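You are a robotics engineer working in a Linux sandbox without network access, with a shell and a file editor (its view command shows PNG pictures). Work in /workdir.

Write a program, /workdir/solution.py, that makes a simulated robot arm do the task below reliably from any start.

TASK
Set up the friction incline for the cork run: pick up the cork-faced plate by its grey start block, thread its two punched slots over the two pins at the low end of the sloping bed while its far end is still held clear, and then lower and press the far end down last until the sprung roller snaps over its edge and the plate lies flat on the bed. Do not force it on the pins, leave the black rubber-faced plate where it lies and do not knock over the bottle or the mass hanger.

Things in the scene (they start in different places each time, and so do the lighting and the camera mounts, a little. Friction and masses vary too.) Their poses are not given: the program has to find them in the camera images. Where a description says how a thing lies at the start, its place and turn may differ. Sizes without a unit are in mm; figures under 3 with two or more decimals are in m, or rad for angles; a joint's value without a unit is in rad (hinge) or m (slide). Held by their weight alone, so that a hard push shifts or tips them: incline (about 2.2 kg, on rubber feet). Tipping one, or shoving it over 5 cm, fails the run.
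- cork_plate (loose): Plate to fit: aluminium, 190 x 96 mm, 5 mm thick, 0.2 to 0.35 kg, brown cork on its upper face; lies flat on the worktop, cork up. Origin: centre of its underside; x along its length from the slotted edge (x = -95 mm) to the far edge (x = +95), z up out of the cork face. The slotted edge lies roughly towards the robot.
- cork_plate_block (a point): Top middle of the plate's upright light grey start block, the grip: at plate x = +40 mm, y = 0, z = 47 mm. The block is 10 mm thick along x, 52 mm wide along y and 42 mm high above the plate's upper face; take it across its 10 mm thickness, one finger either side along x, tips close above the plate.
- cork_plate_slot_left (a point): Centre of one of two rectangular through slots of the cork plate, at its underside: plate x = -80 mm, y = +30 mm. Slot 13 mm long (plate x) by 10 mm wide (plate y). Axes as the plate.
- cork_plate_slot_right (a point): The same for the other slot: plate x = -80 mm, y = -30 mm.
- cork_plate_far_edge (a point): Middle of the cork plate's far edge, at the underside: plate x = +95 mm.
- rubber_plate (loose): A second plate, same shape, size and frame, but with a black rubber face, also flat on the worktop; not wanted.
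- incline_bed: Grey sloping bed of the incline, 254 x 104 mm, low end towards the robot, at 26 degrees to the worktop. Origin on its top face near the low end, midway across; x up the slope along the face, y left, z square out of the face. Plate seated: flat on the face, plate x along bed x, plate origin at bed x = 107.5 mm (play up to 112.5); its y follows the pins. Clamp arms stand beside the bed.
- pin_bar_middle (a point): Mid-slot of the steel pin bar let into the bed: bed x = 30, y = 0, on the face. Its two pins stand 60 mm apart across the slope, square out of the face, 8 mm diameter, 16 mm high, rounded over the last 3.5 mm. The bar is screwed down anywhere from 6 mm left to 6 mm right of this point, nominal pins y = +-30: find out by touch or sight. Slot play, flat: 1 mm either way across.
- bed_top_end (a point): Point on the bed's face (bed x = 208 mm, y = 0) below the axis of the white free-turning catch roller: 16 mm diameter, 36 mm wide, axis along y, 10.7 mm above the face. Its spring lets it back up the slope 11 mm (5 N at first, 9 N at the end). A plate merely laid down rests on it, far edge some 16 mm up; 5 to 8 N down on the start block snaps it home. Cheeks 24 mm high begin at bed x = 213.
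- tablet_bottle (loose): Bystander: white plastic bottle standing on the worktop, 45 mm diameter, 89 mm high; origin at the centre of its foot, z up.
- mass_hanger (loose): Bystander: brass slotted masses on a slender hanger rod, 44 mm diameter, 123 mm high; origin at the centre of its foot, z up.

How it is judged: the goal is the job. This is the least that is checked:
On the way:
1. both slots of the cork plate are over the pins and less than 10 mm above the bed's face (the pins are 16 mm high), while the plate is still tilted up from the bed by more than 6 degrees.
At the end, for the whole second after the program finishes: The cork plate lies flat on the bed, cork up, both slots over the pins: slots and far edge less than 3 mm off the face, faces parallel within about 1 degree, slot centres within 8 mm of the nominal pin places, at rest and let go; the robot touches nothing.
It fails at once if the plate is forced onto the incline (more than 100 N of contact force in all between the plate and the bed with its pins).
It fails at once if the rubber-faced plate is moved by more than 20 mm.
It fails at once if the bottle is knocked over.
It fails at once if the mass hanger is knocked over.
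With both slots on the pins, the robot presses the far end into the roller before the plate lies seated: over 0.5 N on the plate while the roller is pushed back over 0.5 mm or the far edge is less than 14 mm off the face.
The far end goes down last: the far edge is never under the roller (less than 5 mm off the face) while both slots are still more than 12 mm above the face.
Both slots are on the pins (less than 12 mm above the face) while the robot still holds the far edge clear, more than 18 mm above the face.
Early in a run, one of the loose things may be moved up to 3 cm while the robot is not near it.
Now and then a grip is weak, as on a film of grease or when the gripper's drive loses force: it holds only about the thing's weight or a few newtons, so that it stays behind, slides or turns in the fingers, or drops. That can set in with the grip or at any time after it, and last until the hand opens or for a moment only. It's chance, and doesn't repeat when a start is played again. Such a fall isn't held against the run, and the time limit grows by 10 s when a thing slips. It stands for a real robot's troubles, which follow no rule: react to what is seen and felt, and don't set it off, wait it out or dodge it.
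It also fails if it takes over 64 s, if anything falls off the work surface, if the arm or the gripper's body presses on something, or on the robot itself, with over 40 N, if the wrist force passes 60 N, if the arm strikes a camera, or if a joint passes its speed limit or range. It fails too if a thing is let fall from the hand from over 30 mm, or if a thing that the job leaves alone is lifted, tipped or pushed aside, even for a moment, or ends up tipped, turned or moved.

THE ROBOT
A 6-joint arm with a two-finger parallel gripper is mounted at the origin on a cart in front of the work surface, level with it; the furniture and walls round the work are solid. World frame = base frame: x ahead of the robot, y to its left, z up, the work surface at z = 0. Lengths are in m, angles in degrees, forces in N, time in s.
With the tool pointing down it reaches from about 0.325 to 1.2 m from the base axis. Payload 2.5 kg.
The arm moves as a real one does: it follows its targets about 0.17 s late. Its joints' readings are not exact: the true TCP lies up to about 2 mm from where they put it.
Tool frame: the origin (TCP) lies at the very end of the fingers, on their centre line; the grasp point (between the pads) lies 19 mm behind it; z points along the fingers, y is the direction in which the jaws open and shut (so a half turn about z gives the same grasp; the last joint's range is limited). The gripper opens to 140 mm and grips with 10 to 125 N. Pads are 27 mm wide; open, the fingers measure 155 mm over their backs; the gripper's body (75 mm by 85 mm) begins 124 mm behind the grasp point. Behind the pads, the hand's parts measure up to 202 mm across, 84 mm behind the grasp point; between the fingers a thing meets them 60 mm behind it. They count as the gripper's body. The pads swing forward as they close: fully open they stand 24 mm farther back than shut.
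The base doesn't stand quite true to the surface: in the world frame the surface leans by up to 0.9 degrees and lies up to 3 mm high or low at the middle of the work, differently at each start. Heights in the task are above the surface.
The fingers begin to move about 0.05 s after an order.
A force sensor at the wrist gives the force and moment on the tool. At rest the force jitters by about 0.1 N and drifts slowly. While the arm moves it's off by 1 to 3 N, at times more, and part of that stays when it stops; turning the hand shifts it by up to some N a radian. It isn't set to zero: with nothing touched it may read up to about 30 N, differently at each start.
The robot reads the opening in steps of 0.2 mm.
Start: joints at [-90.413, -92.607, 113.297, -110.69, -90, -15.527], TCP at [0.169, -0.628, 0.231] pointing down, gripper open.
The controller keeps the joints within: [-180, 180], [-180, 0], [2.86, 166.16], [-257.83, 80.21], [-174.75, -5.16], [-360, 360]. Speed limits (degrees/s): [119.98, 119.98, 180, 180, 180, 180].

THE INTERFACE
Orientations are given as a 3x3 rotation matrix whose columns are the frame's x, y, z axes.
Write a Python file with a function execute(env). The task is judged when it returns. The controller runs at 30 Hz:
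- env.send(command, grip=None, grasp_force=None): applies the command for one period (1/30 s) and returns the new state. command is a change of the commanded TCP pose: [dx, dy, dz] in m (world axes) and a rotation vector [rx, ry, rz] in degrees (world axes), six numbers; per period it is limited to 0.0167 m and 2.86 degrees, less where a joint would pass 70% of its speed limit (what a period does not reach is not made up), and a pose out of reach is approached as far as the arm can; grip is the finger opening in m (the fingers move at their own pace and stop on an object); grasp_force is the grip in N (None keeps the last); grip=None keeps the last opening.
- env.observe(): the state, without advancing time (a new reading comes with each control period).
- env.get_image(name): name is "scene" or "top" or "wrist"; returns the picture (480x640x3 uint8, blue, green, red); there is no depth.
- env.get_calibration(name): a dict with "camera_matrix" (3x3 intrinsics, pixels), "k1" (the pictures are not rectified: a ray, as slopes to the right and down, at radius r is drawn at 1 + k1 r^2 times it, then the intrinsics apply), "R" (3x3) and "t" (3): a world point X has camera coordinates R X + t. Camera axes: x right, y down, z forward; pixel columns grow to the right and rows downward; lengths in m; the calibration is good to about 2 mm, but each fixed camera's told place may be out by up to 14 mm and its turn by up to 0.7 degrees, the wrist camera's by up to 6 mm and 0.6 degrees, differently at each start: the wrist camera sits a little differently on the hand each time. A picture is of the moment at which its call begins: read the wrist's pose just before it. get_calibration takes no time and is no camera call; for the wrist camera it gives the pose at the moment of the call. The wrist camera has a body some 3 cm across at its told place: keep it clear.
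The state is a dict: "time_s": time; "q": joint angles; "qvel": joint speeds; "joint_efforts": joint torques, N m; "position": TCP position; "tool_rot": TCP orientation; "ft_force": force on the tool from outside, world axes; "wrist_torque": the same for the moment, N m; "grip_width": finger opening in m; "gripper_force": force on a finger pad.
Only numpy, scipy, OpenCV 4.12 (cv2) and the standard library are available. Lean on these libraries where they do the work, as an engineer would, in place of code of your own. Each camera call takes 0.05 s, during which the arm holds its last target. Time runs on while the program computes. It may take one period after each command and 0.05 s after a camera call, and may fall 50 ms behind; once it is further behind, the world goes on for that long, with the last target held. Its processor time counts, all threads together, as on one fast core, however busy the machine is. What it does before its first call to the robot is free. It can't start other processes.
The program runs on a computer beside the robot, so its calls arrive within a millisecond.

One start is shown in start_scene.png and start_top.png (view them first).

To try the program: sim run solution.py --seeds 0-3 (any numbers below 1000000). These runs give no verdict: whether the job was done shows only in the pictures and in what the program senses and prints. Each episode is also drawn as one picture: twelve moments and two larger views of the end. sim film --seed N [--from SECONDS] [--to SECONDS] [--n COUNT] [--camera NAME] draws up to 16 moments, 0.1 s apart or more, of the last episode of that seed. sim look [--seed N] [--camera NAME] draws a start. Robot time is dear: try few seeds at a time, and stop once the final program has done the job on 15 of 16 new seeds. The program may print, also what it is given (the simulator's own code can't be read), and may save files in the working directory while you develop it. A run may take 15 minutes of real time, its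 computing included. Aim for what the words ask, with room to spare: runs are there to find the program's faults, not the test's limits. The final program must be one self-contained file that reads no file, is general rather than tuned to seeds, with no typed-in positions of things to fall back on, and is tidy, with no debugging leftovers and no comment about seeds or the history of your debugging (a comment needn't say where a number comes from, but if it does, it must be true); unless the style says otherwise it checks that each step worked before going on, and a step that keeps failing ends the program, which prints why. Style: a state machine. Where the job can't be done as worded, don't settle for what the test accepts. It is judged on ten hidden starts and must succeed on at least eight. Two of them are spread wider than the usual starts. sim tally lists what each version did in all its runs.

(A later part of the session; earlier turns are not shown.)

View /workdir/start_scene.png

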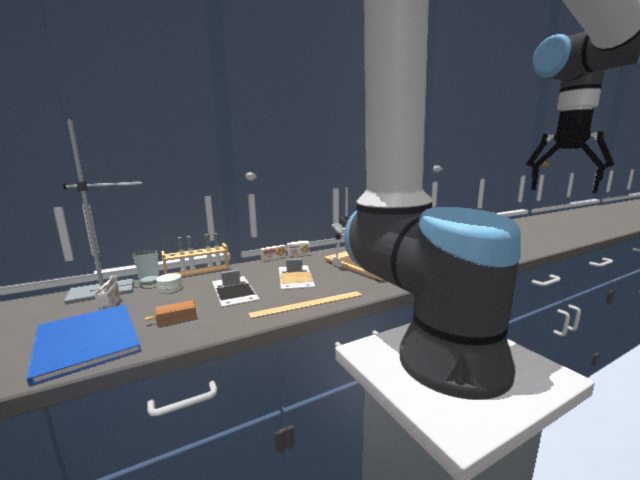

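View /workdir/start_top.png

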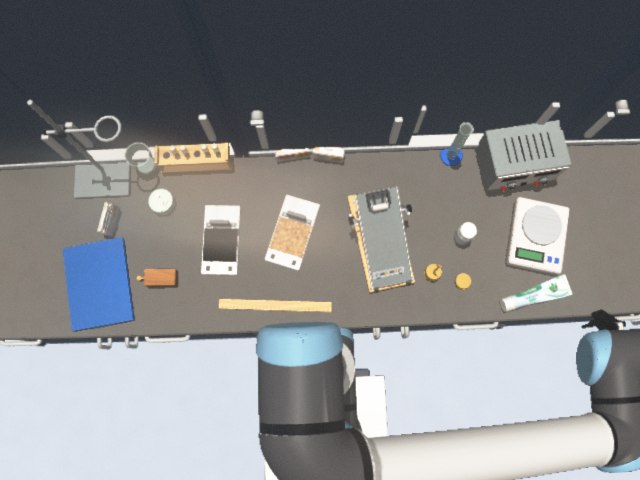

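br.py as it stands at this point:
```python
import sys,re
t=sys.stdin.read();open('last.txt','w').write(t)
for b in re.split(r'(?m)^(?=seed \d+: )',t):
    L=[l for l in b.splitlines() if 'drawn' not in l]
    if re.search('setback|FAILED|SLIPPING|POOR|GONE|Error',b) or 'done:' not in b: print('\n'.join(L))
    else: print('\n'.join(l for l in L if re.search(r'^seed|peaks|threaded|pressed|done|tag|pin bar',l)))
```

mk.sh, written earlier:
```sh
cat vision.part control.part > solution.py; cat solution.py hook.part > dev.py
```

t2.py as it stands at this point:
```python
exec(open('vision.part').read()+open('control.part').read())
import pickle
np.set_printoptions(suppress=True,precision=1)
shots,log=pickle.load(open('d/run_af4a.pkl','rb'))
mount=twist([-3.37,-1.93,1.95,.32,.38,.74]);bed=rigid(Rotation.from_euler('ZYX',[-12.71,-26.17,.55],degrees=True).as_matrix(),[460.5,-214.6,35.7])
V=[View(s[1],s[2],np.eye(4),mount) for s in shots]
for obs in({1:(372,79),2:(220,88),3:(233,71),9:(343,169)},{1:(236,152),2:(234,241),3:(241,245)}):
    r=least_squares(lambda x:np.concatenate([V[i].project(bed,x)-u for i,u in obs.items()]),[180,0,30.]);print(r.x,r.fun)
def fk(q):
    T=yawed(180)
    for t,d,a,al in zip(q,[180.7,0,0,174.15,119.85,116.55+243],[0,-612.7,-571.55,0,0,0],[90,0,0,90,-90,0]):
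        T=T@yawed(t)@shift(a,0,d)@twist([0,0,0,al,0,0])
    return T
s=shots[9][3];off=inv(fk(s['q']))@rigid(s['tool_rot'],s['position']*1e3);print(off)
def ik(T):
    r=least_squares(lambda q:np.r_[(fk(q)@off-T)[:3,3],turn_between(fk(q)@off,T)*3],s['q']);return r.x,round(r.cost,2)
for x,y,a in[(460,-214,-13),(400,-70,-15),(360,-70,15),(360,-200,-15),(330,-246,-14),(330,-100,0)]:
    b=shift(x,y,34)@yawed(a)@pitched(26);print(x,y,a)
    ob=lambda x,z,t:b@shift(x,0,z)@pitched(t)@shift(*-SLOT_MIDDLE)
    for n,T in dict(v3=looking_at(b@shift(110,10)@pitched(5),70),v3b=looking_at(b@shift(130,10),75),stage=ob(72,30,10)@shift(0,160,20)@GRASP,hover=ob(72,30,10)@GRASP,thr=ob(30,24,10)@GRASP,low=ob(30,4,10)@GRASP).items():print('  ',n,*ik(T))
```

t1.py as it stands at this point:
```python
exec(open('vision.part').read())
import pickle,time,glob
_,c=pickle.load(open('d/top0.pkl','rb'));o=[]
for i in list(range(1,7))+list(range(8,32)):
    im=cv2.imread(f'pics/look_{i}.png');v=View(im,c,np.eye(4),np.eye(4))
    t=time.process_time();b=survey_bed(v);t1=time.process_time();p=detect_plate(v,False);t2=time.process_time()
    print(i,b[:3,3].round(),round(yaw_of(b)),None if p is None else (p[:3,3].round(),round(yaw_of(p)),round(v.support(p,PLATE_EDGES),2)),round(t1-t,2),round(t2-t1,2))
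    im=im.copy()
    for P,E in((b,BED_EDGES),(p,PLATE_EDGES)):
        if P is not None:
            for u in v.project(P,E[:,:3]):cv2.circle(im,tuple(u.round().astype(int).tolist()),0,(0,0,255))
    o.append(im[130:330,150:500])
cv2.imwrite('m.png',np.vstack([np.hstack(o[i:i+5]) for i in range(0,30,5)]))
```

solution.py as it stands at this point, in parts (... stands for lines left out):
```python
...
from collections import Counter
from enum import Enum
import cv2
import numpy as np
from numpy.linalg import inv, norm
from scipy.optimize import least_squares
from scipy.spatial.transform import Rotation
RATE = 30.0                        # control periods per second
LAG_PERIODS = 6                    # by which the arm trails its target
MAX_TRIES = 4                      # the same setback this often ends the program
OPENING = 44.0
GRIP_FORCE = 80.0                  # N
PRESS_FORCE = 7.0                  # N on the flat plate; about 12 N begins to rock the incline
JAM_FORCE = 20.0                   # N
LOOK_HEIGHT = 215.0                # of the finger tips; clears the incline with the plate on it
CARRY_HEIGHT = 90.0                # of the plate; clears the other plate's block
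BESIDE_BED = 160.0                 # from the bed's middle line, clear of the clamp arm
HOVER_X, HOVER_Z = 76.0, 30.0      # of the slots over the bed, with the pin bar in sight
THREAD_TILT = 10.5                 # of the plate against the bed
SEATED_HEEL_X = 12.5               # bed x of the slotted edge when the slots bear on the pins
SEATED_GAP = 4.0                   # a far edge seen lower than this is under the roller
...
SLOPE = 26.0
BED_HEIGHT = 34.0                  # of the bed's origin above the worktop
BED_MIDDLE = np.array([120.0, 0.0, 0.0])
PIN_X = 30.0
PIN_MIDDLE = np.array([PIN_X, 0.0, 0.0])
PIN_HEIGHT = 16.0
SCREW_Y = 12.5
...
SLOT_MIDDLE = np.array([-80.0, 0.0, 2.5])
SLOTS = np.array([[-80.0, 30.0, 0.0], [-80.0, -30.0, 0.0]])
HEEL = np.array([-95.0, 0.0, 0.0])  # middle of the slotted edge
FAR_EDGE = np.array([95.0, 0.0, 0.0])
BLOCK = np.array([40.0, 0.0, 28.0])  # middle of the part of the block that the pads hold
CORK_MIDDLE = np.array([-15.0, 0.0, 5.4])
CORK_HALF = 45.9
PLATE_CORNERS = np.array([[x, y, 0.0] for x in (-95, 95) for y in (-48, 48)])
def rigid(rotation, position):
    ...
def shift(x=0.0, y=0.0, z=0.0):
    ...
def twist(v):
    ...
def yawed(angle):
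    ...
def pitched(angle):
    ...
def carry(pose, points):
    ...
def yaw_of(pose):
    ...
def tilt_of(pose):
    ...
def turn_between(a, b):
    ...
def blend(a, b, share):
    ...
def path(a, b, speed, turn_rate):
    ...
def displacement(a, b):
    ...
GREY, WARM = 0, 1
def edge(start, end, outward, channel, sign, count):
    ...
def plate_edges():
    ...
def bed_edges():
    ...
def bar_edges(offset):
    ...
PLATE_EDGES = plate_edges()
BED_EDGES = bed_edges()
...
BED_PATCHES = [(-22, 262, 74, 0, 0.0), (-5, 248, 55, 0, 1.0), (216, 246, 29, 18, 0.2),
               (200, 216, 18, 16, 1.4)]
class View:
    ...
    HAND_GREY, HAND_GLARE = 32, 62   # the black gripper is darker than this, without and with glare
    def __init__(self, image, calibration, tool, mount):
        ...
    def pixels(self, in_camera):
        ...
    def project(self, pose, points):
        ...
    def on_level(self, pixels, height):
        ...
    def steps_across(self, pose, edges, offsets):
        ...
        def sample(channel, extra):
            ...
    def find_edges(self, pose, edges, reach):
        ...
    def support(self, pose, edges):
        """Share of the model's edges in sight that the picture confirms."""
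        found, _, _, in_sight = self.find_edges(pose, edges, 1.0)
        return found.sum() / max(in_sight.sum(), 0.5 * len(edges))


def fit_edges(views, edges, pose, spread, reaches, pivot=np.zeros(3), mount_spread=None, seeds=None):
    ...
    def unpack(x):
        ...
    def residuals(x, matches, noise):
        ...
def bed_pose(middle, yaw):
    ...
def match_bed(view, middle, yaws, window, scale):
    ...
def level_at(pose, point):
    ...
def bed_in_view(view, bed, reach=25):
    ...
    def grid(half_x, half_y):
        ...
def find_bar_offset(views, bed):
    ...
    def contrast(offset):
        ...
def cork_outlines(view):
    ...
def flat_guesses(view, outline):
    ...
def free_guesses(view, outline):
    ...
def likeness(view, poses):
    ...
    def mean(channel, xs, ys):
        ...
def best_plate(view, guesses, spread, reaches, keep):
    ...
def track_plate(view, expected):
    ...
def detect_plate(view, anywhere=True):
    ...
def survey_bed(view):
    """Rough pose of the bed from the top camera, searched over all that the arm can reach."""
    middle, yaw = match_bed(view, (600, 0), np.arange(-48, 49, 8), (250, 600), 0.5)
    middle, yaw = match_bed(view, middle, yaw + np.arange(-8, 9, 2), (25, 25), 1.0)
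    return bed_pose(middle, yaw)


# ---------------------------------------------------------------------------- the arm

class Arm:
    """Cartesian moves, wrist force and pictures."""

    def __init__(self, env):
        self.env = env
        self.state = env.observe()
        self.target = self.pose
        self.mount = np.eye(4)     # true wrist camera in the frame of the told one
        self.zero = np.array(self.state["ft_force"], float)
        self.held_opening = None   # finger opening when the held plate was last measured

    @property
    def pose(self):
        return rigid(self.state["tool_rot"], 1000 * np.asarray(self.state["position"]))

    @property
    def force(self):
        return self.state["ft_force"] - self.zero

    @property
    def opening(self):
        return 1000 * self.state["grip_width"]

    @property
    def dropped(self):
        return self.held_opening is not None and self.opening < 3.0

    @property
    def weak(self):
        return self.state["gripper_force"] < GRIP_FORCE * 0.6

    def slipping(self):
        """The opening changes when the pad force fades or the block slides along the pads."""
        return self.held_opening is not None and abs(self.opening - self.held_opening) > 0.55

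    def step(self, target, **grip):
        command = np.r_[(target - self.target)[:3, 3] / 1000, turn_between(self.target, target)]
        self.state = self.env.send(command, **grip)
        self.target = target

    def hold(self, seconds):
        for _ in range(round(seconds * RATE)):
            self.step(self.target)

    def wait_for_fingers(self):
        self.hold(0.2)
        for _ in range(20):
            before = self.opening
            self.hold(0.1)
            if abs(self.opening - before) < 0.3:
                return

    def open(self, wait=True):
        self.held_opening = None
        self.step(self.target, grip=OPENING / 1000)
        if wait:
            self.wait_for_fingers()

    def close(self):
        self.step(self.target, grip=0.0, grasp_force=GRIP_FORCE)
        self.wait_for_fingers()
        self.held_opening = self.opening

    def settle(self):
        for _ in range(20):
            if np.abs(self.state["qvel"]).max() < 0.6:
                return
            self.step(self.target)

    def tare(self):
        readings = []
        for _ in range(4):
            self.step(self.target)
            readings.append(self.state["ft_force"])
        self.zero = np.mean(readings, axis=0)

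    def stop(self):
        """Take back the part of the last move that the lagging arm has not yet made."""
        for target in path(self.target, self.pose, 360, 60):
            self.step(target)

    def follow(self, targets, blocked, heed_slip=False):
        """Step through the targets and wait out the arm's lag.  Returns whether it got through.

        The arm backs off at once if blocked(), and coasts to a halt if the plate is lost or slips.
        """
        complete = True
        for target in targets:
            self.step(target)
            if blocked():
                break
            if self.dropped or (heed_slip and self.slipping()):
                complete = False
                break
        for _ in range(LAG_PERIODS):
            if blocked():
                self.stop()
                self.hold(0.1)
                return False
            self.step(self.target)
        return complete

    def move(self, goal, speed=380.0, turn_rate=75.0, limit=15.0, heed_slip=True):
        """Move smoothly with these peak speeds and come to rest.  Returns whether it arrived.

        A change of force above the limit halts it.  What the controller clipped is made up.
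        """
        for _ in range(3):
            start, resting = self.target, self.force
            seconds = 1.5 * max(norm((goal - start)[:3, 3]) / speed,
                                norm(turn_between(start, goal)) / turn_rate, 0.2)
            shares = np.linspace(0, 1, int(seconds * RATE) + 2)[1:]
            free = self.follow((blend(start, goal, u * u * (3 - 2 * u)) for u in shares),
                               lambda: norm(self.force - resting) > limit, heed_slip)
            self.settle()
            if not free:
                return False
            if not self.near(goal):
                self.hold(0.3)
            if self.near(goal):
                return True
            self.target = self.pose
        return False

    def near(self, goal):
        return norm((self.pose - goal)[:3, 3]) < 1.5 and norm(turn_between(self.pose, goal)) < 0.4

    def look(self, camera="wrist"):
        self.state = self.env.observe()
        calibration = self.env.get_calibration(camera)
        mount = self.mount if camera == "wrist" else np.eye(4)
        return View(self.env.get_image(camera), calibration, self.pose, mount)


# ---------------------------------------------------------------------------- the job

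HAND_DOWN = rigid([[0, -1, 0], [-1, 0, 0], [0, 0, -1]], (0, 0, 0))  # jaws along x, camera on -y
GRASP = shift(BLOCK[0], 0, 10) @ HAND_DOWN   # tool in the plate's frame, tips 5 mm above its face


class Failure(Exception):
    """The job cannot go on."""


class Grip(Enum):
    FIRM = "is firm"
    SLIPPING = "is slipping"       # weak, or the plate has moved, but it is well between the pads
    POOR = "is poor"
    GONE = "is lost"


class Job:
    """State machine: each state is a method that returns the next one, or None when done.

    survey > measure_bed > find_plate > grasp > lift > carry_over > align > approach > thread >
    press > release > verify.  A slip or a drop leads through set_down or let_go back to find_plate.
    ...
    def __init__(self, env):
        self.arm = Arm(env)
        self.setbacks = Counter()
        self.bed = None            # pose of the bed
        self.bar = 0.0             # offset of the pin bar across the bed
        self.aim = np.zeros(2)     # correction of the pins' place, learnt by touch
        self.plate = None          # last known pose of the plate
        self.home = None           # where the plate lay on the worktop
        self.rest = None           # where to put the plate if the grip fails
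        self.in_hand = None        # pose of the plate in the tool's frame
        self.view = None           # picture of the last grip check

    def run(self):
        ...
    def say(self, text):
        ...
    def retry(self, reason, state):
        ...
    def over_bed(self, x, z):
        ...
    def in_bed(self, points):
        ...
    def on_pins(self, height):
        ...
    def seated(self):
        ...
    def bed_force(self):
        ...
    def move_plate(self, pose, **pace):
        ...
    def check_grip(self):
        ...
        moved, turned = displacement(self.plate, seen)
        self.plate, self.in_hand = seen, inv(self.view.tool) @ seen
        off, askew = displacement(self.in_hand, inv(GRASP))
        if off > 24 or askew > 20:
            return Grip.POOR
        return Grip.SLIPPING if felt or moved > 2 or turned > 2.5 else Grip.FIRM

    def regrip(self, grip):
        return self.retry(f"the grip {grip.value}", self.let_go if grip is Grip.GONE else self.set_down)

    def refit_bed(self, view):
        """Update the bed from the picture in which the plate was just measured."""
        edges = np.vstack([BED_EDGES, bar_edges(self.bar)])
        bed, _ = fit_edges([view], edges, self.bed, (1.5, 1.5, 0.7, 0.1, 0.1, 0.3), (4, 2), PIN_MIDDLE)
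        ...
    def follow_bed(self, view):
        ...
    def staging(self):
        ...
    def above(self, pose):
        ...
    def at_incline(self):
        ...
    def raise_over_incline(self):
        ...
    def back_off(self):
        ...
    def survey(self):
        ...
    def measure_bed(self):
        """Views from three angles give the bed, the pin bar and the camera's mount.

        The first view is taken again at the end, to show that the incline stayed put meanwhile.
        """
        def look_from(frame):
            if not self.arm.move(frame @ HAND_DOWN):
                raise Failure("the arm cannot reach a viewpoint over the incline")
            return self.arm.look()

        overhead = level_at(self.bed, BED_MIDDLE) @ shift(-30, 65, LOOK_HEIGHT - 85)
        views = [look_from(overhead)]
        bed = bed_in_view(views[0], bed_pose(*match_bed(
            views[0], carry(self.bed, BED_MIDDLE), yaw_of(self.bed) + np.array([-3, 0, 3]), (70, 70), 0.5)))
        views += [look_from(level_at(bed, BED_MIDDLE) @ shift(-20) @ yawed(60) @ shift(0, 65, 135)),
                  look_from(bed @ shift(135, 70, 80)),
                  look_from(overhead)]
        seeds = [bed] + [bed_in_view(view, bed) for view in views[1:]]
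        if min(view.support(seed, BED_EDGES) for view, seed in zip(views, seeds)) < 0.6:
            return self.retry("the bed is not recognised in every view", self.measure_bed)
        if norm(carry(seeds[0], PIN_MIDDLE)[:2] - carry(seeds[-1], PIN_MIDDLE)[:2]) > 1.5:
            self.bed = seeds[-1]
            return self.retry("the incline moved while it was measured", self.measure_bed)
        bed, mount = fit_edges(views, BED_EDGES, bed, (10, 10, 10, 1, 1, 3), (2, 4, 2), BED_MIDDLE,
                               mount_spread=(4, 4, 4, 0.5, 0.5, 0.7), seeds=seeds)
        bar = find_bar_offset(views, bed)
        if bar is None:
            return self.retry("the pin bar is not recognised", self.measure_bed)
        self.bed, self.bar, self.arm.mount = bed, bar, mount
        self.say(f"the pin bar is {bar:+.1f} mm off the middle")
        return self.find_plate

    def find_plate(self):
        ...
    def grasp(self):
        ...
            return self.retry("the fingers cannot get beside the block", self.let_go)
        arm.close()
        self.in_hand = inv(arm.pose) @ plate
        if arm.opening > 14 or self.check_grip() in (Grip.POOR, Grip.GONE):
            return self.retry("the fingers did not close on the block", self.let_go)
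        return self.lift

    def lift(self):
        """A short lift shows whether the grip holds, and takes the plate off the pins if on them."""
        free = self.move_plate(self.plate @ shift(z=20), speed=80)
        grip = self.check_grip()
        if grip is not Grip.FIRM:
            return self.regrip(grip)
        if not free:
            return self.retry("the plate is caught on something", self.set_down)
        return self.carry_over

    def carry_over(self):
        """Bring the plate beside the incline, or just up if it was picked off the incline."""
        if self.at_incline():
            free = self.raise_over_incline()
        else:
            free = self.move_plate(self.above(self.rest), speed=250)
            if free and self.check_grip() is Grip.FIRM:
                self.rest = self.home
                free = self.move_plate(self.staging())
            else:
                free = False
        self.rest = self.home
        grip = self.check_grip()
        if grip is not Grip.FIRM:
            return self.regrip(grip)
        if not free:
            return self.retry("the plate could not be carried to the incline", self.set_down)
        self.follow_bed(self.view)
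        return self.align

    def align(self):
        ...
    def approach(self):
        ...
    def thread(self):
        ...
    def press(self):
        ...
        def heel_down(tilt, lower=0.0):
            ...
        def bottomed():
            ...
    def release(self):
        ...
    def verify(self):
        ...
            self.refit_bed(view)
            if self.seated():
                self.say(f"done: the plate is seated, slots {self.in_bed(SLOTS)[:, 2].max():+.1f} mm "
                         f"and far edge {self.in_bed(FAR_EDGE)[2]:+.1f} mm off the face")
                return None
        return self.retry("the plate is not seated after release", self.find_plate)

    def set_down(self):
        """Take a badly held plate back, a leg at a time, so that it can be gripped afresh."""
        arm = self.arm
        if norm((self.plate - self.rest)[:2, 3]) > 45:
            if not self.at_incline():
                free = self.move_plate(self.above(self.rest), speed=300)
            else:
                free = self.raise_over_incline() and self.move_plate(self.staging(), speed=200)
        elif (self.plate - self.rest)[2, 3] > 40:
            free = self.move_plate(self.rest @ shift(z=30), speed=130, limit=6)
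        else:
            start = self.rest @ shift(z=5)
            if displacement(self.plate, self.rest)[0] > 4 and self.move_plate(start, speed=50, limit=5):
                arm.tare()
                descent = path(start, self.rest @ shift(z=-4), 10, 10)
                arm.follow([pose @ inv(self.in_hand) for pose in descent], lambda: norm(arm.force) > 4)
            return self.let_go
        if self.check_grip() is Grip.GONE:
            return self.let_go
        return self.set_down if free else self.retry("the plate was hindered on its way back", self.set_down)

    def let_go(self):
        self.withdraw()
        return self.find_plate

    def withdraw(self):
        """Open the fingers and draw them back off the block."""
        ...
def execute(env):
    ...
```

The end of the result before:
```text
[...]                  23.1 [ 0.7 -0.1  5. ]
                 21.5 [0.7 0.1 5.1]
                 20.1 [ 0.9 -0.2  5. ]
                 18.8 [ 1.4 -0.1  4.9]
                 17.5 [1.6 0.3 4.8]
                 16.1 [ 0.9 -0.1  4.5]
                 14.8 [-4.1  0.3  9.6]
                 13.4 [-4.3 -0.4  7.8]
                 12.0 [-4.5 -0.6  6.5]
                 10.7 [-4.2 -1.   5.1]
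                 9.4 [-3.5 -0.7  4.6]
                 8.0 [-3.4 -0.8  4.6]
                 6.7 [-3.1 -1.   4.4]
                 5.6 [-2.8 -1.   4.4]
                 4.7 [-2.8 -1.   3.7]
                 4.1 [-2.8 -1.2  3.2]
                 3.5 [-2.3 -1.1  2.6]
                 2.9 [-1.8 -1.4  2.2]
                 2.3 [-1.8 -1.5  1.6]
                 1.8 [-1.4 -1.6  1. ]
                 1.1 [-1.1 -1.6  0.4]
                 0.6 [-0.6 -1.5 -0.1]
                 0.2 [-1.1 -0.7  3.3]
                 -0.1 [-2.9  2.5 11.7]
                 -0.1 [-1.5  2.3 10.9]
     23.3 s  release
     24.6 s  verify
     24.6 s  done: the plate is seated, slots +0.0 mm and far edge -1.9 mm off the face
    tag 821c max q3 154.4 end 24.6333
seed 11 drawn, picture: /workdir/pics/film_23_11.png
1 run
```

```bash
cd /workdir; python3 - <<'E'
c=open('control.part').read()
def rep(a,b):
    global c
    assert c.count(a)>=1,a
    c=c.replace(a,b)
a=c.index('    def lift(self)');b=c.index('    def align')
c=c[:a]+'''    def lift(self):
        """Lift a little, square to the plate and so off the pins if on them, and then clear."""
        free = self.move_plate(self.plate @ shift(z=20), speed=80, limit=20)
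        grip = self.check_grip()
        if free and grip is Grip.FIRM and not self.at_incline():
            free = self.move_plate(self.above(self.rest), speed=250)
            grip = self.check_grip()
        if grip is not Grip.FIRM:
            return self.regrip(grip, self.set_down)
        if not free:
            return self.retry("the plate is caught on something", self.set_down)
        return self.carry_over

    def carry_over(self):
        """Bring the plate beside the incline, or just up if it was picked off the incline."""
        free = self.raise_over_incline() if self.at_incline() else self.move_plate(self.staging())
        grip = self.check_grip()
        if grip is not Grip.FIRM:
            return self.regrip(grip, self.bring_back)
        if not free:
            return self.retry("the way to the incline is blocked", self.bring_back)
        self.follow_bed(self.view)
        return self.align

'''+c[b:]
a=c.index('    def set_down');b=c.index('    def let_go')
c=c[:a]+'''    def bring_back(self):
        """Take a badly held plate back over the place where it first lay."""
        self.rest = self.home
        free = True
        if self.at_incline():
            self.raise_over_incline()
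            free = self.move_plate(self.staging(), speed=200, heed_slip=False)
        free = free and self.move_plate(self.above(self.rest), speed=300, heed_slip=False)
        if self.check_grip() is Grip.GONE:
            return self.let_go
        return self.set_down if free else self.retry("the way back is blocked", self.bring_back)

    def set_down(self):
        """Lower the plate until it bears on its resting place, so that it can be gripped afresh."""
        arm = self.arm
        if (self.plate - self.rest)[2, 3] > 40:
            self.move_plate(self.rest @ shift(z=30), speed=130, limit=6)
            if self.check_grip() is Grip.GONE:
                return self.let_go
        start = self.rest @ shift(z=4)
        if ((self.plate - self.rest)[2, 3] > 2
                and self.move_plate(start, speed=45, limit=5, heed_slip=False)):
            arm.tare()
            descent = path(start, self.rest @ shift(z=-4), 10, 10)
            arm.follow([pose @ inv(self.in_hand) for pose in descent], lambda: norm(arm.force) > 4)
        return self.let_go

'''+c[b:]
rep('''    def regrip(self, grip):
        return self.retry(f"the grip {grip.value}", self.let_go if grip is Grip.GONE else self.set_down)''',
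'''    def regrip(self, grip, put_back):
        return self.retry(f"the grip {grip.value}", self.let_go if grip is Grip.GONE else put_back)''')
rep("return self.regrip(grip)\n","return self.regrip(grip, self.bring_back)\n")
rep("leads through set_down or let_go back to find_plate.","leads back to find_plate: through bring_back and\n    set_down while the plate is still held, and then through let_go.")
rep("self.rest = None           # where to put the plate if the grip fails","self.rest = None           # where to put it down if the grip fails")
rep("self.view = None           # picture of the last grip check","self.view = None           # picture in which the plate was last looked for")
rep("shift(-30, 65, LOOK_HEIGHT - 85)","shift(-30, 65, 130)")
rep('''        bed = bed_in_view(views[0], bed_pose(*match_bed(
            views[0], carry(self.bed, BED_MIDDLE), yaw_of(self.bed) + np.array([-3, 0, 3]), (70, 70), 0.5)))
''','''        yaws = yaw_of(self.bed) + np.array([-3, 0, 3])
        middle, yaw = match_bed(views[0], carry(self.bed, BED_MIDDLE), yaws, (70, 70), 0.5)
        bed = bed_in_view(views[0], bed_pose(middle, yaw))
''')
rep('''            self.held_opening = None
        self.step''','''x''') if 0 else None
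open('control.part','w').write(c)
v=open('vision.part').read()
v=v.replace("return found.sum() / max(in_sight.sum(), 0.5 * len(edges))","return (found & in_sight).sum() / max(in_sight.sum(), 0.5 * len(edges))")
open('vision.part','w').write(v)
E
sh mk.sh; awk 'length>104{print FILENAME": "FNR": "length}' solution.py; python3 -m pyflakes solution.py 2>/dev/null; sed -n '/the arm$/,$p' solution.py
```

```bash
cd /workdir; sim run dev.py --seeds 100-107 | python3 br.py | grep -v -e 'bed seen'
```

```text
solution.py: 410: 105
# ---------------------------------------------------------------------------- the arm

class Arm:
    """Cartesian moves, wrist force and pictures."""

    def __init__(self, env):
        self.env = env
        self.state = env.observe()
        self.target = self.pose
        self.mount = np.eye(4)     # true wrist camera in the frame of the told one
        self.zero = np.array(self.state["ft_force"], float)
        self.held_opening = None   # finger opening when the held plate was last measured

    @property
    def pose(self):
        return rigid(self.state["tool_rot"], 1000 * np.asarray(self.state["position"]))

    @property
    def force(self):
        return self.state["ft_force"] - self.zero

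    @property
    def opening(self):
        return 1000 * self.state["grip_width"]

    @property
    def dropped(self):
        return self.held_opening is not None and self.opening < 3.0

    @property
    def weak(self):
        return self.state["gripper_force"] < GRIP_FORCE * 0.6

    def slipping(self):
        """The opening changes when the pad force fades or the block slides along the pads."""
        return self.held_opening is not None and abs(self.opening - self.held_opening) > 0.55

    def step(self, target, **grip):
        command = np.r_[(target - self.target)[:3, 3] / 1000, turn_between(self.target, target)]
        self.state = self.env.send(command, **grip)
        self.target = target

    def hold(self, seconds):
        for _ in range(round(seconds * RATE)):
            self.step(self.target)

    def wait_for_fingers(self):
        self.hold(0.2)
        for _ in range(20):
            before = self.opening
            self.hold(0.1)
            if abs(self.opening - before) < 0.3:
                return

    def open(self, wait=True):
        self.held_opening = None
        self.step(self.target, grip=OPENING / 1000)
        if wait:
            self.wait_for_fingers()

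    def close(self):
        self.step(self.target, grip=0.0, grasp_force=GRIP_FORCE)
        self.wait_for_fingers()
        self.held_opening = self.opening

    def settle(self):
        for _ in range(20):
            if np.abs(self.state["qvel"]).max() < 0.6:
                return
            self.step(self.target)

    def tare(self):
        readings = []
        for _ in range(4):
            self.step(self.target)
            readings.append(self.state["ft_force"])
        self.zero = np.mean(readings, axis=0)

    def stop(self):
        """Take back the part of the last move that the lagging arm has not yet made."""
        for target in path(self.target, self.pose, 360, 60):
            self.step(target)

    def follow(self, targets, blocked, heed_slip=False):
        """Step through the targets and wait out the arm's lag.  Returns whether it got through.

        The arm backs off at once if blocked(), and coasts to a halt if the plate is lost or slips.
        """
        complete = True
        for target in targets:
            self.step(target)
            if blocked():
                break
            if self.dropped or (heed_slip and self.slipping()):
                complete = False
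                break
        for _ in range(LAG_PERIODS):
            if blocked():
                self.stop()
                self.hold(0.1)
                return False
            self.step(self.target)
        return complete

    def move(self, goal, speed=380.0, turn_rate=75.0, limit=15.0, heed_slip=True):
        """Move smoothly with these peak speeds and come to rest.  Returns whether it arrived.

        A change of force above the limit halts it.  What the controller clipped is made up.
        """
        for _ in range(3):
            start, resting = self.target, self.force
            seconds = 1.5 * max(norm((goal - start)[:3, 3]) / speed,
                                norm(turn_between(start, goal)) / turn_rate, 0.2)
            shares = np.linspace(0, 1, int(seconds * RATE) + 2)[1:]
            free = self.follow((blend(start, goal, u * u * (3 - 2 * u)) for u in shares),
                               lambda: norm(self.force - resting) > limit, heed_slip)
            self.settle()
            if not free:
                return False
            if not self.near(goal):
                self.hold(0.3)
            if self.near(goal):
                return True
            self.target = self.pose
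        return False

    def near(self, goal):
        return norm((self.pose - goal)[:3, 3]) < 1.5 and norm(turn_between(self.pose, goal)) < 0.4

    def look(self, camera="wrist"):
        self.state = self.env.observe()
        calibration = self.env.get_calibration(camera)
        mount = self.mount if camera == "wrist" else np.eye(4)
        return View(self.env.get_image(camera), calibration, self.pose, mount)


# ---------------------------------------------------------------------------- the job

HAND_DOWN = rigid([[0, -1, 0], [-1, 0, 0], [0, 0, -1]], (0, 0, 0))  # jaws along x, camera on -y
GRASP = shift(BLOCK[0], 0, 10) @ HAND_DOWN   # tool in the plate's frame, tips 5 mm above its face


class Failure(Exception):
    """The job cannot go on."""


class Grip(Enum):
    FIRM = "is firm"
    SLIPPING = "is slipping"       # weak, or the plate has moved, but it is well between the pads
    POOR = "is poor"
    GONE = "is lost"


class Job:
    """State machine: each state is a method that returns the next one, or None when done.

    survey > measure_bed > find_plate > grasp > lift > carry_over > align > approach > thread >
    press > release > verify.  A slip or a drop leads back to find_plate: through bring_back and
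    set_down while the plate is still held, and then through let_go.
    """

    def __init__(self, env):
        self.arm = Arm(env)
        self.setbacks = Counter()
        self.bed = None            # pose of the bed
        self.bar = 0.0             # offset of the pin bar across the bed
        self.aim = np.zeros(2)     # correction of the pins' place, learnt by touch
        self.plate = None          # last known pose of the plate
        self.home = None           # where the plate lay on the worktop
        self.rest = None           # where to put it down if the grip fails
        self.in_hand = None        # pose of the plate in the tool's frame
        self.view = None           # picture in which the plate was last looked for

    def run(self):
        state = self.survey
        try:
            while state is not None:
                self.say(state.__name__)
                state = state()
        except Failure as failure:
            self.say(f"FAILED: {failure}")
            self.arm.settle()

    # ------------------------------------------------------------------------ helpers

    def say(self, text):
        print(f"{self.arm.state['time_s']:5.1f} s  {text}")

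    def retry(self, reason, state):
        self.setbacks[reason] += 1
        if self.setbacks[reason] >= MAX_TRIES:
            raise Failure(f"{reason}, {MAX_TRIES} times")
        self.say(f"setback: {reason}")
        return state

    def over_bed(self, x, z):
        """Plate at the threading tilt, in line with the pins, its slots at bed x and height z."""
        place = shift(x + self.aim[0], self.bar + self.aim[1], z + SLOT_MIDDLE[2])
        return self.bed @ place @ pitched(THREAD_TILT) @ shift(*-SLOT_MIDDLE)

    def in_bed(self, points):
        """Points of the plate in the bed's frame."""
        return carry(inv(self.bed) @ self.plate, points)

    def on_pins(self, height):
        slots = self.in_bed(SLOTS)
        pins = SLOTS[:, :2] * (0, 1) + (PIN_X, self.bar)
        return np.all(np.abs(slots[:, :2] - pins) < (5, 3)) and np.all(slots[:, 2] < height)

    def seated(self):
        return self.on_pins(SEATED_GAP) and self.in_bed(FAR_EDGE)[2] < SEATED_GAP

    def bed_force(self):
        return self.arm.force @ self.bed[:3, :3]

    def move_plate(self, pose, **pace):
        return self.arm.move(pose @ inv(self.in_hand), **pace)

    def check_grip(self):
        """Measure the plate in the hand, and say how it has fared since the last check."""
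        self.view = self.arm.look()
        self.plate = self.view.tool @ self.in_hand
        if self.arm.dropped:
            return Grip.GONE
        felt = self.arm.weak or self.arm.slipping()
        self.arm.held_opening = self.arm.opening
        seen = track_plate(self.view, self.plate)
        if seen is None:
            return Grip.POOR
        moved, turned = displacement(self.plate, seen)
        self.plate, self.in_hand = seen, inv(self.view.tool) @ seen
        off, askew = displacement(self.in_hand, inv(GRASP))
        if off > 24 or askew > 20:
            return Grip.POOR
        return Grip.SLIPPING if felt or moved > 2 or turned > 2.5 else Grip.FIRM

    def regrip(self, grip, put_back):
        return self.retry(f"the grip {grip.value}", self.let_go if grip is Grip.GONE else put_back)

    def refit_bed(self, view):
        """Update the bed from the picture in which the plate was just measured."""
        edges = np.vstack([BED_EDGES, bar_edges(self.bar)])
        bed, _ = fit_edges([view], edges, self.bed, (1.5, 1.5, 0.7, 0.1, 0.1, 0.3), (4, 2), PIN_MIDDLE)
        if view.support(bed, edges) < 0.4:
            return False
        self.bed = bed
        return True

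    def follow_bed(self, view):
        """If the incline has been shifted on the worktop, take up its new place and return True."""
        seen = bed_in_view(view, self.bed, reach=36)
        was, now = level_at(self.bed, PIN_MIDDLE), level_at(seen, PIN_MIDDLE)
        now[2, 3] = was[2, 3]
        if (norm((now - was)[:3, 3]) < 3.5
                or view.support(seen, BED_EDGES) < max(0.5, view.support(self.bed, BED_EDGES))):
            return False
        self.say(f"the incline has moved by {norm((now - was)[:3, 3]):.0f} mm")
        self.bed = now @ inv(was) @ self.bed
        return True

    def staging(self):
        """Plate beside the incline, high enough to pass over the clamp arm."""
        return self.over_bed(HOVER_X, HOVER_Z) @ shift(0, BESIDE_BED, 20)

    def above(self, pose):
        """Plate at carrying height over a place on the worktop, clear of the incline's side."""
        outward = max(0.0, BESIDE_BED - carry(inv(self.bed), pose[:3, 3])[1])
        return shift(*self.bed[:2, 1] * outward, CARRY_HEIGHT) @ pose

    def at_incline(self):
        return self.in_bed(np.zeros(3))[1] < 95

    def raise_over_incline(self):
        """Raise the plate until all of it is above the pins and the clamp arms."""
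        rise = max(0.0, 40 - self.in_bed(PLATE_CORNERS)[:, 2].min()) / self.bed[2, 2]
        return self.move_plate(shift(z=rise) @ self.plate, speed=150)

    def back_off(self):
        """Draw the plate off the pins, square to the bed."""
        rise = max(0.0, PIN_HEIGHT + 8 - self.in_bed(SLOTS)[:, 2].min())
        self.move_plate(shift(*self.bed[:3, 2] * rise) @ self.plate, speed=60)

    # ------------------------------------------------------------------------ states

    def survey(self):
        view = self.arm.look("top")
        self.arm.open(wait=False)
        self.plate = detect_plate(view, anywhere=False)
        if self.plate is None:
            self.arm.hold(0.5)
            return self.retry("the top camera does not show the cork plate", self.survey)
        self.bed = survey_bed(view)
        return self.measure_bed

    def measure_bed(self):
        """Views from three angles give the bed, the pin bar and the camera's mount.

        The first view is taken again at the end, to show that the incline stayed put meanwhile.
        """
        def look_from(frame):
            if not self.arm.move(frame @ HAND_DOWN):
                raise Failure("the arm cannot reach a viewpoint over the incline")
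            return self.arm.look()

        overhead = level_at(self.bed, BED_MIDDLE) @ shift(-30, 65, 130)
        views = [look_from(overhead)]
        yaws = yaw_of(self.bed) + np.array([-3, 0, 3])
        middle, yaw = match_bed(views[0], carry(self.bed, BED_MIDDLE), yaws, (70, 70), 0.5)
        bed = bed_in_view(views[0], bed_pose(middle, yaw))
        views += [look_from(level_at(bed, BED_MIDDLE) @ shift(-20) @ yawed(60) @ shift(0, 65, 135)),
                  look_from(bed @ shift(135, 70, 80)),
                  look_from(overhead)]
        seeds = [bed] + [bed_in_view(view, bed) for view in views[1:]]
        if min(view.support(seed, BED_EDGES) for view, seed in zip(views, seeds)) < 0.6:
            return self.retry("the bed is not recognised in every view", self.measure_bed)
        if norm(carry(seeds[0], PIN_MIDDLE)[:2] - carry(seeds[-1], PIN_MIDDLE)[:2]) > 1.5:
            self.bed = seeds[-1]
            return self.retry("the incline moved while it was measured", self.measure_bed)
        bed, mount = fit_edges(views, BED_EDGES, bed, (10, 10, 10, 1, 1, 3), (2, 4, 2), BED_MIDDLE,
                               mount_spread=(4, 4, 4, 0.5, 0.5, 0.7), seeds=seeds)
        bar = find_bar_offset(views, bed)
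        if bar is None:
            return self.retry("the pin bar is not recognised", self.measure_bed)
        self.bed, self.bar, self.arm.mount = bed, bar, mount
        self.say(f"the pin bar is {bar:+.1f} mm off the middle")
        return self.find_plate

    def find_plate(self):
        """Look where the plate was last known to be, and then round about."""
        arm = self.arm
        if arm.target[2, 3] < LOOK_HEIGHT - 10:
            arm.move(shift(z=LOOK_HEIGHT - arm.target[2, 3]) @ arm.target)
        heading = yawed(np.clip(yaw_of(self.plate), -35, 35))
        for x, y in ((-30, 40), (-60, -80), (-60, 170)):
            place = shift(self.plate[0, 3] + x, self.plate[1, 3] + y, LOOK_HEIGHT)
            arm.move(place @ heading @ HAND_DOWN)
            self.view = arm.look()
            plate = detect_plate(self.view)
            if plate is not None:
                self.plate = plate
                return self.grasp
        return self.retry("the cork plate is not to be seen cork up", self.find_plate)

    def grasp(self):
        arm = self.arm
        if tilt_of(self.plate) > 50:
            return self.retry("the plate lies too steeply to be picked up", self.find_plate)
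        if not arm.move(self.plate @ shift(z=60) @ GRASP):
            return self.retry("the hand cannot get above the block", self.find_plate)
        view = arm.look()
        plate, _ = fit_edges([self.view, view], PLATE_EDGES, self.plate, (5, 5, 5, 3, 3, 2), (6, 3, 2))
        if view.support(plate, PLATE_EDGES) < 0.55:
            return self.retry("the plate is not where it was seen", self.find_plate)
        self.plate = self.rest = plate
        if self.home is None:
            self.home = plate
        if not arm.move(plate @ GRASP, speed=110, limit=10):
            return self.retry("the fingers cannot get beside the block", self.let_go)
        arm.close()
        self.in_hand = inv(arm.pose) @ plate
        if arm.opening > 14 or self.check_grip() in (Grip.POOR, Grip.GONE):
            return self.retry("the fingers did not close on the block", self.let_go)
        return self.lift

    def lift(self):
        """Lift a little, square to the plate and so off the pins if on them, and then clear."""
        free = self.move_plate(self.plate @ shift(z=20), speed=80, limit=20)
        grip = self.check_grip()
        if free and grip is Grip.FIRM and not self.at_incline():
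            free = self.move_plate(self.above(self.rest), speed=250)
            grip = self.check_grip()
        if grip is not Grip.FIRM:
            return self.regrip(grip, self.set_down)
        if not free:
            return self.retry("the plate is caught on something", self.set_down)
        return self.carry_over

    def carry_over(self):
        """Bring the plate beside the incline, or just up if it was picked off the incline."""
        free = self.raise_over_incline() if self.at_incline() else self.move_plate(self.staging())
        grip = self.check_grip()
        if grip is not Grip.FIRM:
            return self.regrip(grip, self.bring_back)
        if not free:
            return self.retry("the way to the incline is blocked", self.bring_back)
        self.follow_bed(self.view)
        return self.align

    def align(self):
        """Hover up-slope of the pins, where one picture shows both the plate and the pin bar."""
        free = self.move_plate(self.over_bed(HOVER_X, HOVER_Z), speed=200, limit=8)
        grip = self.check_grip()
        if grip in (Grip.POOR, Grip.GONE):
            return self.regrip(grip, self.bring_back)
        if not free:
            self.raise_over_incline()
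            return self.retry("the plate did not get to hover over the bed", self.align)
        if self.follow_bed(self.view) or not self.refit_bed(self.view):
            return self.retry("the bed is not where it was expected", self.align)
        return self.approach

    def approach(self):
        """Bring the slots just above the tips of the pins."""
        free = self.move_plate(self.over_bed(PIN_X, PIN_HEIGHT + 8), speed=70, limit=6)
        grip = self.check_grip()
        if grip in (Grip.POOR, Grip.GONE):
            return self.regrip(grip, self.bring_back)
        if not free or displacement(self.plate, self.over_bed(PIN_X, PIN_HEIGHT + 8))[0] > 2:
            if self.in_bed(SLOTS)[:, 2].min() < PIN_HEIGHT + 4:
                self.back_off()
            return self.retry("the slots did not get above the pins", self.approach)
        return self.thread

    def thread(self):
        """Lower the tilted plate over the pins until its slotted edge touches the bed."""
        arm = self.arm
        arm.tare()
        to_tool = inv(self.in_hand)
        stages = [arm.target @ self.in_hand] + [self.over_bed(PIN_X, z) for z in (20, 4, -2)]
        descent = path(*stages[:2], 16, 8) + path(*stages[1:3], 16, 8) + path(*stages[2:], 8, 8)
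        arm.follow([pose @ to_tool for pose in descent],
                   lambda: self.bed_force()[2] > 3 or norm(self.bed_force()[:2]) > 6, heed_slip=True)
        sideways = self.bed_force()[:2]
        grip = self.check_grip()
        if grip is Grip.GONE:
            return self.regrip(grip, self.bring_back)
        if self.on_pins(7) and tilt_of(inv(self.bed) @ self.plate) > 7.5:
            self.say(f"threaded: slots {self.in_bed(SLOTS)[:, 2].max():.1f} mm and far edge "
                     f"{self.in_bed(FAR_EDGE)[2]:.0f} mm above the face")
            return self.press
        if self.on_pins(12) and self.in_bed(FAR_EDGE)[2] < 24:
            return self.retry("the far end sank before the plate was threaded", self.let_go)
        if grip is Grip.FIRM and norm(sideways) > 1.5:
            self.aim += sideways / norm(sideways)   # the pins' rounded tips push towards the fit
        self.back_off()
        return self.retry("the slots did not go over the pins", self.approach)

    def press(self):
        """Swing the far end down about the slotted edge, through the roller, onto the face.

        The slots are drawn down against the pins first.  The pins then take the roller's thrust,
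        which would otherwise help to tip the incline over its far feet.
        """
        arm = self.arm
        _, y, z = self.in_bed(HEEL)
        z = np.clip(z, -1.0, 1.0)

        def heel_down(tilt, lower=0.0):
            x = SEATED_HEEL_X + 7 * np.sin(np.radians(tilt))   # a tilted slot has less play
            return self.bed @ shift(x, y, z - lower) @ pitched(tilt)

        def bottomed():
            flat = tilt_of(inv(self.bed) @ arm.pose @ self.in_hand) < 2.0
            return norm(arm.force) > JAM_FORCE or (flat and self.bed_force()[2] > PRESS_FORCE)

        stages = [self.plate @ shift(*HEEL), heel_down(1.5), heel_down(0), heel_down(0, lower=4)]
        if tilt_of(inv(self.bed) @ self.plate) > 7:
            stages.insert(1, heel_down(6.5))
        paces = [(8, 6), (6, 4), (4, 1.8), (3, 1.8)][1 - len(stages):]
        swing = [pose for a, b, pace in zip(stages, stages[1:], paces) for pose in path(a, b, *pace)]
        to_tool = shift(*-HEEL) @ inv(self.in_hand)
        arm.follow([pose @ to_tool for pose in swing], bottomed)
        grip = self.check_grip()
        if grip is not Grip.GONE and self.seated():
            return self.release
        if grip is not Grip.GONE and self.on_pins(12):
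            return self.retry("the plate did not snap home", self.press)
        return self.retry("the plate came off the pins", self.let_go)

    def release(self):
        self.withdraw()
        if self.arm.opening < OPENING - 10:
            return self.retry("the fingers do not open", self.release)
        return self.verify

    def verify(self):
        view = self.arm.look()
        plate = track_plate(view, self.plate)
        if plate is not None:
            self.plate = plate
            self.refit_bed(view)
            if self.seated():
                self.say(f"done: the plate is seated, slots {self.in_bed(SLOTS)[:, 2].max():+.1f} mm "
                         f"and far edge {self.in_bed(FAR_EDGE)[2]:+.1f} mm off the face")
                return None
        return self.retry("the plate is not seated after release", self.find_plate)

    def bring_back(self):
        """Take a badly held plate back over the place where it first lay."""
        self.rest = self.home
        free = True
        if self.at_incline():
            self.raise_over_incline()
            free = self.move_plate(self.staging(), speed=200, heed_slip=False)
        free = free and self.move_plate(self.above(self.rest), speed=300, heed_slip=False)
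        if self.check_grip() is Grip.GONE:
            return self.let_go
        return self.set_down if free else self.retry("the way back is blocked", self.bring_back)

    def set_down(self):
        """Lower the plate until it bears on its resting place, so that it can be gripped afresh."""
        arm = self.arm
        if (self.plate - self.rest)[2, 3] > 40:
            self.move_plate(self.rest @ shift(z=30), speed=130, limit=6)
            if self.check_grip() is Grip.GONE:
                return self.let_go
        start = self.rest @ shift(z=4)
        if ((self.plate - self.rest)[2, 3] > 2
                and self.move_plate(start, speed=45, limit=5, heed_slip=False)):
            arm.tare()
            descent = path(start, self.rest @ shift(z=-4), 10, 10)
            arm.follow([pose @ inv(self.in_hand) for pose in descent], lambda: norm(arm.force) > 4)
        return self.let_go

    def let_go(self):
        self.withdraw()
        return self.find_plate

    def withdraw(self):
        """Open the fingers and draw them back off the block."""
        self.arm.open()
        if self.arm.opening >= OPENING - 10:
            self.arm.move(self.arm.target @ shift(z=-65), speed=200)


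def execute(env):
    Job(env).run()
```

```text

seed 100: ran (26.37 s, 0.67 s of it while the program computed)
  peaks (forces smoothed over 0.04 s; joint_speed as a share of its limit): {'wrist_N': 11.0, 'joint_speed': 0.43}
      7.7 s  the pin bar is +5.7 mm off the middle
     20.7 s  threaded: slots 2.3 mm and far edge 32 mm above the face
             pressed: Fmin [-4.5 -1.3 -1.5] Fmax [ 1.1  1.4 14.1] min far z -0.4 seen far -0.8
     25.0 s  done: the plate is seated, slots -1.3 mm and far edge -1.7 mm off the face
    tag d90f max q3 151.0 end 25.0167
seed 101: ran (26.76 s, 0.66 s of it while the program computed)
  peaks (forces smoothed over 0.04 s; joint_speed as a share of its limit): {'wrist_N': 8.94, 'joint_speed': 0.49}
      7.9 s  the pin bar is -2.5 mm off the middle
     20.8 s  threaded: slots 3.2 mm and far edge 33 mm above the face
             pressed: Fmin [-4.3 -1.8 -0.5] Fmax [ 1.1  2.  10.6] min far z -0.4 seen far -1.1
     25.4 s  done: the plate is seated, slots -0.1 mm and far edge -1.4 mm off the face
    tag 9926 max q3 149.1 end 25.4083
seed 102: ran (26.77 s, 0.64 s of it while the program computed)
  peaks (forces smoothed over 0.04 s; joint_speed as a share of its limit): {'wrist_N': 15.9, 'joint_speed': 0.46}
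      8.1 s  the pin bar is +2.1 mm off the middle
     20.8 s  threaded: slots 2.7 mm and far edge 32 mm above the face
             pressed: Fmin [-4.5 -1.1 -1.2] Fmax [ 1.5  2.1 20. ] min far z -0.6 seen far -0.9
     25.3 s  done: the plate is seated, slots -0.4 mm and far edge -0.3 mm off the face
    tag 06c2 max q3 153.8 end 25.3167
seed 103: ran (26.08 s, 0.58 s of it while the program computed)
  peaks (forces smoothed over 0.04 s; joint_speed as a share of its limit): {'wrist_N': 7.96, 'joint_speed': 0.45}
      8.1 s  the pin bar is +4.2 mm off the middle
     20.2 s  threaded: slots 3.0 mm and far edge 33 mm above the face
             pressed: Fmin [-4.3 -1.6 -1. ] Fmax [ 1.1  2.1 10.6] min far z -0.2 seen far -0.0
     24.7 s  done: the plate is seated, slots +0.2 mm and far edge -0.6 mm off the face
    tag ad08 max q3 154.1 end 24.7333
seed 104: ran (26.05 s, 0.72 s of it while the program computed)
  peaks (forces smoothed over 0.04 s; joint_speed as a share of its limit): {'wrist_N': 8.52, 'joint_speed': 0.44}
      7.8 s  the pin bar is -1.5 mm off the middle
     20.2 s  threaded: slots 3.0 mm and far edge 33 mm above the face
             pressed: Fmin [-4.3 -2.  -0.7] Fmax [ 1.6  1.8 11.5] min far z -0.0 seen far -0.1
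     24.6 s  done: the plate is seated, slots +0.0 mm and far edge -0.1 mm off the face
    tag ad43 max q3 148.3 end 24.65
seed 105: ran (25.81 s, 0.71 s of it while the program computed)
  peaks (forces smoothed over 0.04 s; joint_speed as a share of its limit): {'wrist_N': 12.25, 'joint_speed': 0.66}
  printed:
      0.0 s  survey
      0.1 s  measure_bed
      7.7 s  the pin bar is -1.2 mm off the middle
      7.7 s  find_plate
      9.4 s  grasp
             12.0 SLIPPING [2.9 1.1 0.1] [ 0.1  0.3 -1.6] sup 0.99 w 7.6 gf 79 slot [ 62.2 315.2 -73.7] far -150.7 F [ 2.  -0.2  3.1]
     12.0 s  lift
             12.8 FIRM [ 3.1  1.1 -0.2] [ 0.2 -0.  -1.7] sup 0.99 w 7.6 gf 78 slot [ 70.7 315.5 -57. ] far -133.0 F [-0.9 -0.1 -2.4]
             13.7 FIRM [ 3.1  1.1 -0.1] [ 0.3 -0.1 -1.7] sup 0.83 w 7.6 gf 78 slot [ 98.8 312.    7.3] far -68.4 F [-0.9 -0.1 -2.2]
     13.7 s  carry_over
             15.1 FIRM [ 3.2  1.2 -0.2] [ 0.2  0.2 -1.5] sup 0.98 w 7.6 gf 79 slot [ 72.4 159.1  49.7] far 80.6 F [-1.9  0.  -1.9]
     15.1 s  align
             16.6 FIRM [ 3.1  1.4 -0.1] [ 0.1 -0.  -1.5] sup 0.98 w 7.6 gf 79 slot [76.1 -0.3 29.7] far 62.0 F [-2.1 -0.1 -2.1]
     16.6 s  approach
             17.9 FIRM [ 3.1  1.4 -0.3] [ 0.2  0.2 -1.5] sup 0.99 w 7.6 gf 79 slot [30.4 -0.8 23.9] far 54.9 F [-1.8 -0.1 -2. ]
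     17.9 s  thread
             19.8 FIRM [2.5 1.4 0. ] [-0.1  0.6 -1.5] sup 0.89 w 7.6 gf 79 slot [29.7 -1.2  2.9] far 33.4 F [ 0.7 -0.8  4. ]
     19.8 s  threaded: slots 3.1 mm and far edge 33 mm above the face
     19.8 s  press
             23.2 FIRM [ 2.4  1.4 -0.2] [-0.2  0.7 -1.6] sup 0.93 w 7.6 gf 80 slot [27.5 -1.1 -0.6] far -1.2 F [-1.2  1.5 11.9]
             pressed: Fmin [-4.4 -1.6 -1.8] Fmax [ 1.4  3.  15.6] min far z -0.8 seen far -1.2
     23.2 s  release
     24.5 s  verify
     24.5 s  done: the plate is seated, slots +0.0 mm and far edge -0.9 mm off the face
    tag f46a max q3 152.7 end 24.4583
seed 106: ran (32.21 s, 0.91 s of it while the program computed)
  peaks (forces smoothed over 0.04 s; joint_speed as a share of its limit): {'wrist_N': 12.7, 'joint_speed': 0.64}
  printed:
      0.0 s  survey
      0.1 s  measure_bed
      7.3 s  setback: the incline moved while it was measured
      7.3 s  measure_bed
     12.5 s  the pin bar is +5.4 mm off the middle
     12.5 s  find_plate
     14.9 s  grasp
             17.6 FIRM [ 0.8  0.3 -0.4] [-0.   0.2 -0.8] sup 0.94 w 7.6 gf 80 slot [ 93.1 506.  -88. ] far -164.7 F [ 2.  -0.1  3.2]
     17.6 s  lift
             18.3 FIRM [ 0.9  0.4 -0.6] [-0.  -0.1 -0.8] sup 0.93 w 7.6 gf 79 slot [101.5 506.1 -70.9] far -146.8 F [-1.2  0.3 -2.2]
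             19.2 FIRM [ 0.9  0.4 -0.6] [-0.  -0.1 -0.8] sup 0.93 w 7.6 gf 79 slot [132.5 505.4  -7.6] far -83.7 F [-1.  -0.1 -2.2]
     19.2 s  carry_over
             21.2 FIRM [ 0.8  0.5 -0.4] [-0.  -0.3 -0.8] sup 0.90 w 7.6 gf 79 slot [ 72.5 165.7  49.5] far 81.6 F [-1.   0.1 -2.2]
     21.2 s  align
             22.8 FIRM [ 0.7  0.6 -0.5] [ 0.  -0.3 -0.8] sup 0.82 w 7.6 gf 79 slot [76.1  6.  29.7] far 61.8 F [-1.1 -0.2 -2.1]
     22.8 s  approach
             24.2 FIRM [ 0.7  0.6 -0.5] [-0.1 -0.3 -0.7] sup 0.82 w 7.6 gf 79 slot [30.5  5.7 24. ] far 55.6 F [-1.2 -0.2 -2.1]
     24.2 s  thread
             26.3 FIRM [ 0.3  0.6 -0.2] [ 0.   0.5 -0.8] sup 0.80 w 7.6 gf 80 slot [29.7  5.4  2.3] far 31.9 F [0.8 0.1 3.5]
     26.3 s  threaded: slots 2.4 mm and far edge 32 mm above the face
     26.3 s  press
             29.4 FIRM [ 0.3  0.7 -0.3] [ 0.1  0.5 -0.8] sup 0.77 w 7.6 gf 81 slot [27.2  5.6 -0.4] far -0.6 F [-1.7  2.5 10.5]
             pressed: Fmin [-5.5 -1.9 -2.7] Fmax [ 1.3  4.  15.1] min far z -0.4 seen far -0.6
     29.4 s  release
     30.8 s  verify
     30.8 s  done: the plate is seated, slots -0.5 mm and far edge -0.7 mm off the face
    tag 3eb1 max q3 152.8 end 30.7667
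seed 107: ran (25.51 s, 0.64 s of it while the program computed)
  peaks (forces smoothed over 0.04 s; joint_speed as a share of its limit): {'wrist_N': 11.15, 'joint_speed': 0.49}
      8.0 s  the pin bar is +5.9 mm off the middle
     19.7 s  threaded: slots 2.7 mm and far edge 32 mm above the face
             pressed: Fmin [-5.  -1.7 -0.8] Fmax [ 1.1  2.1 14. ] min far z -0.4 seen far -1.0
     24.2 s  done: the plate is seated, slots -0.5 mm and far edge -1.5 mm off the face
    tag c385 max q3 151.6 end 24.1583
```

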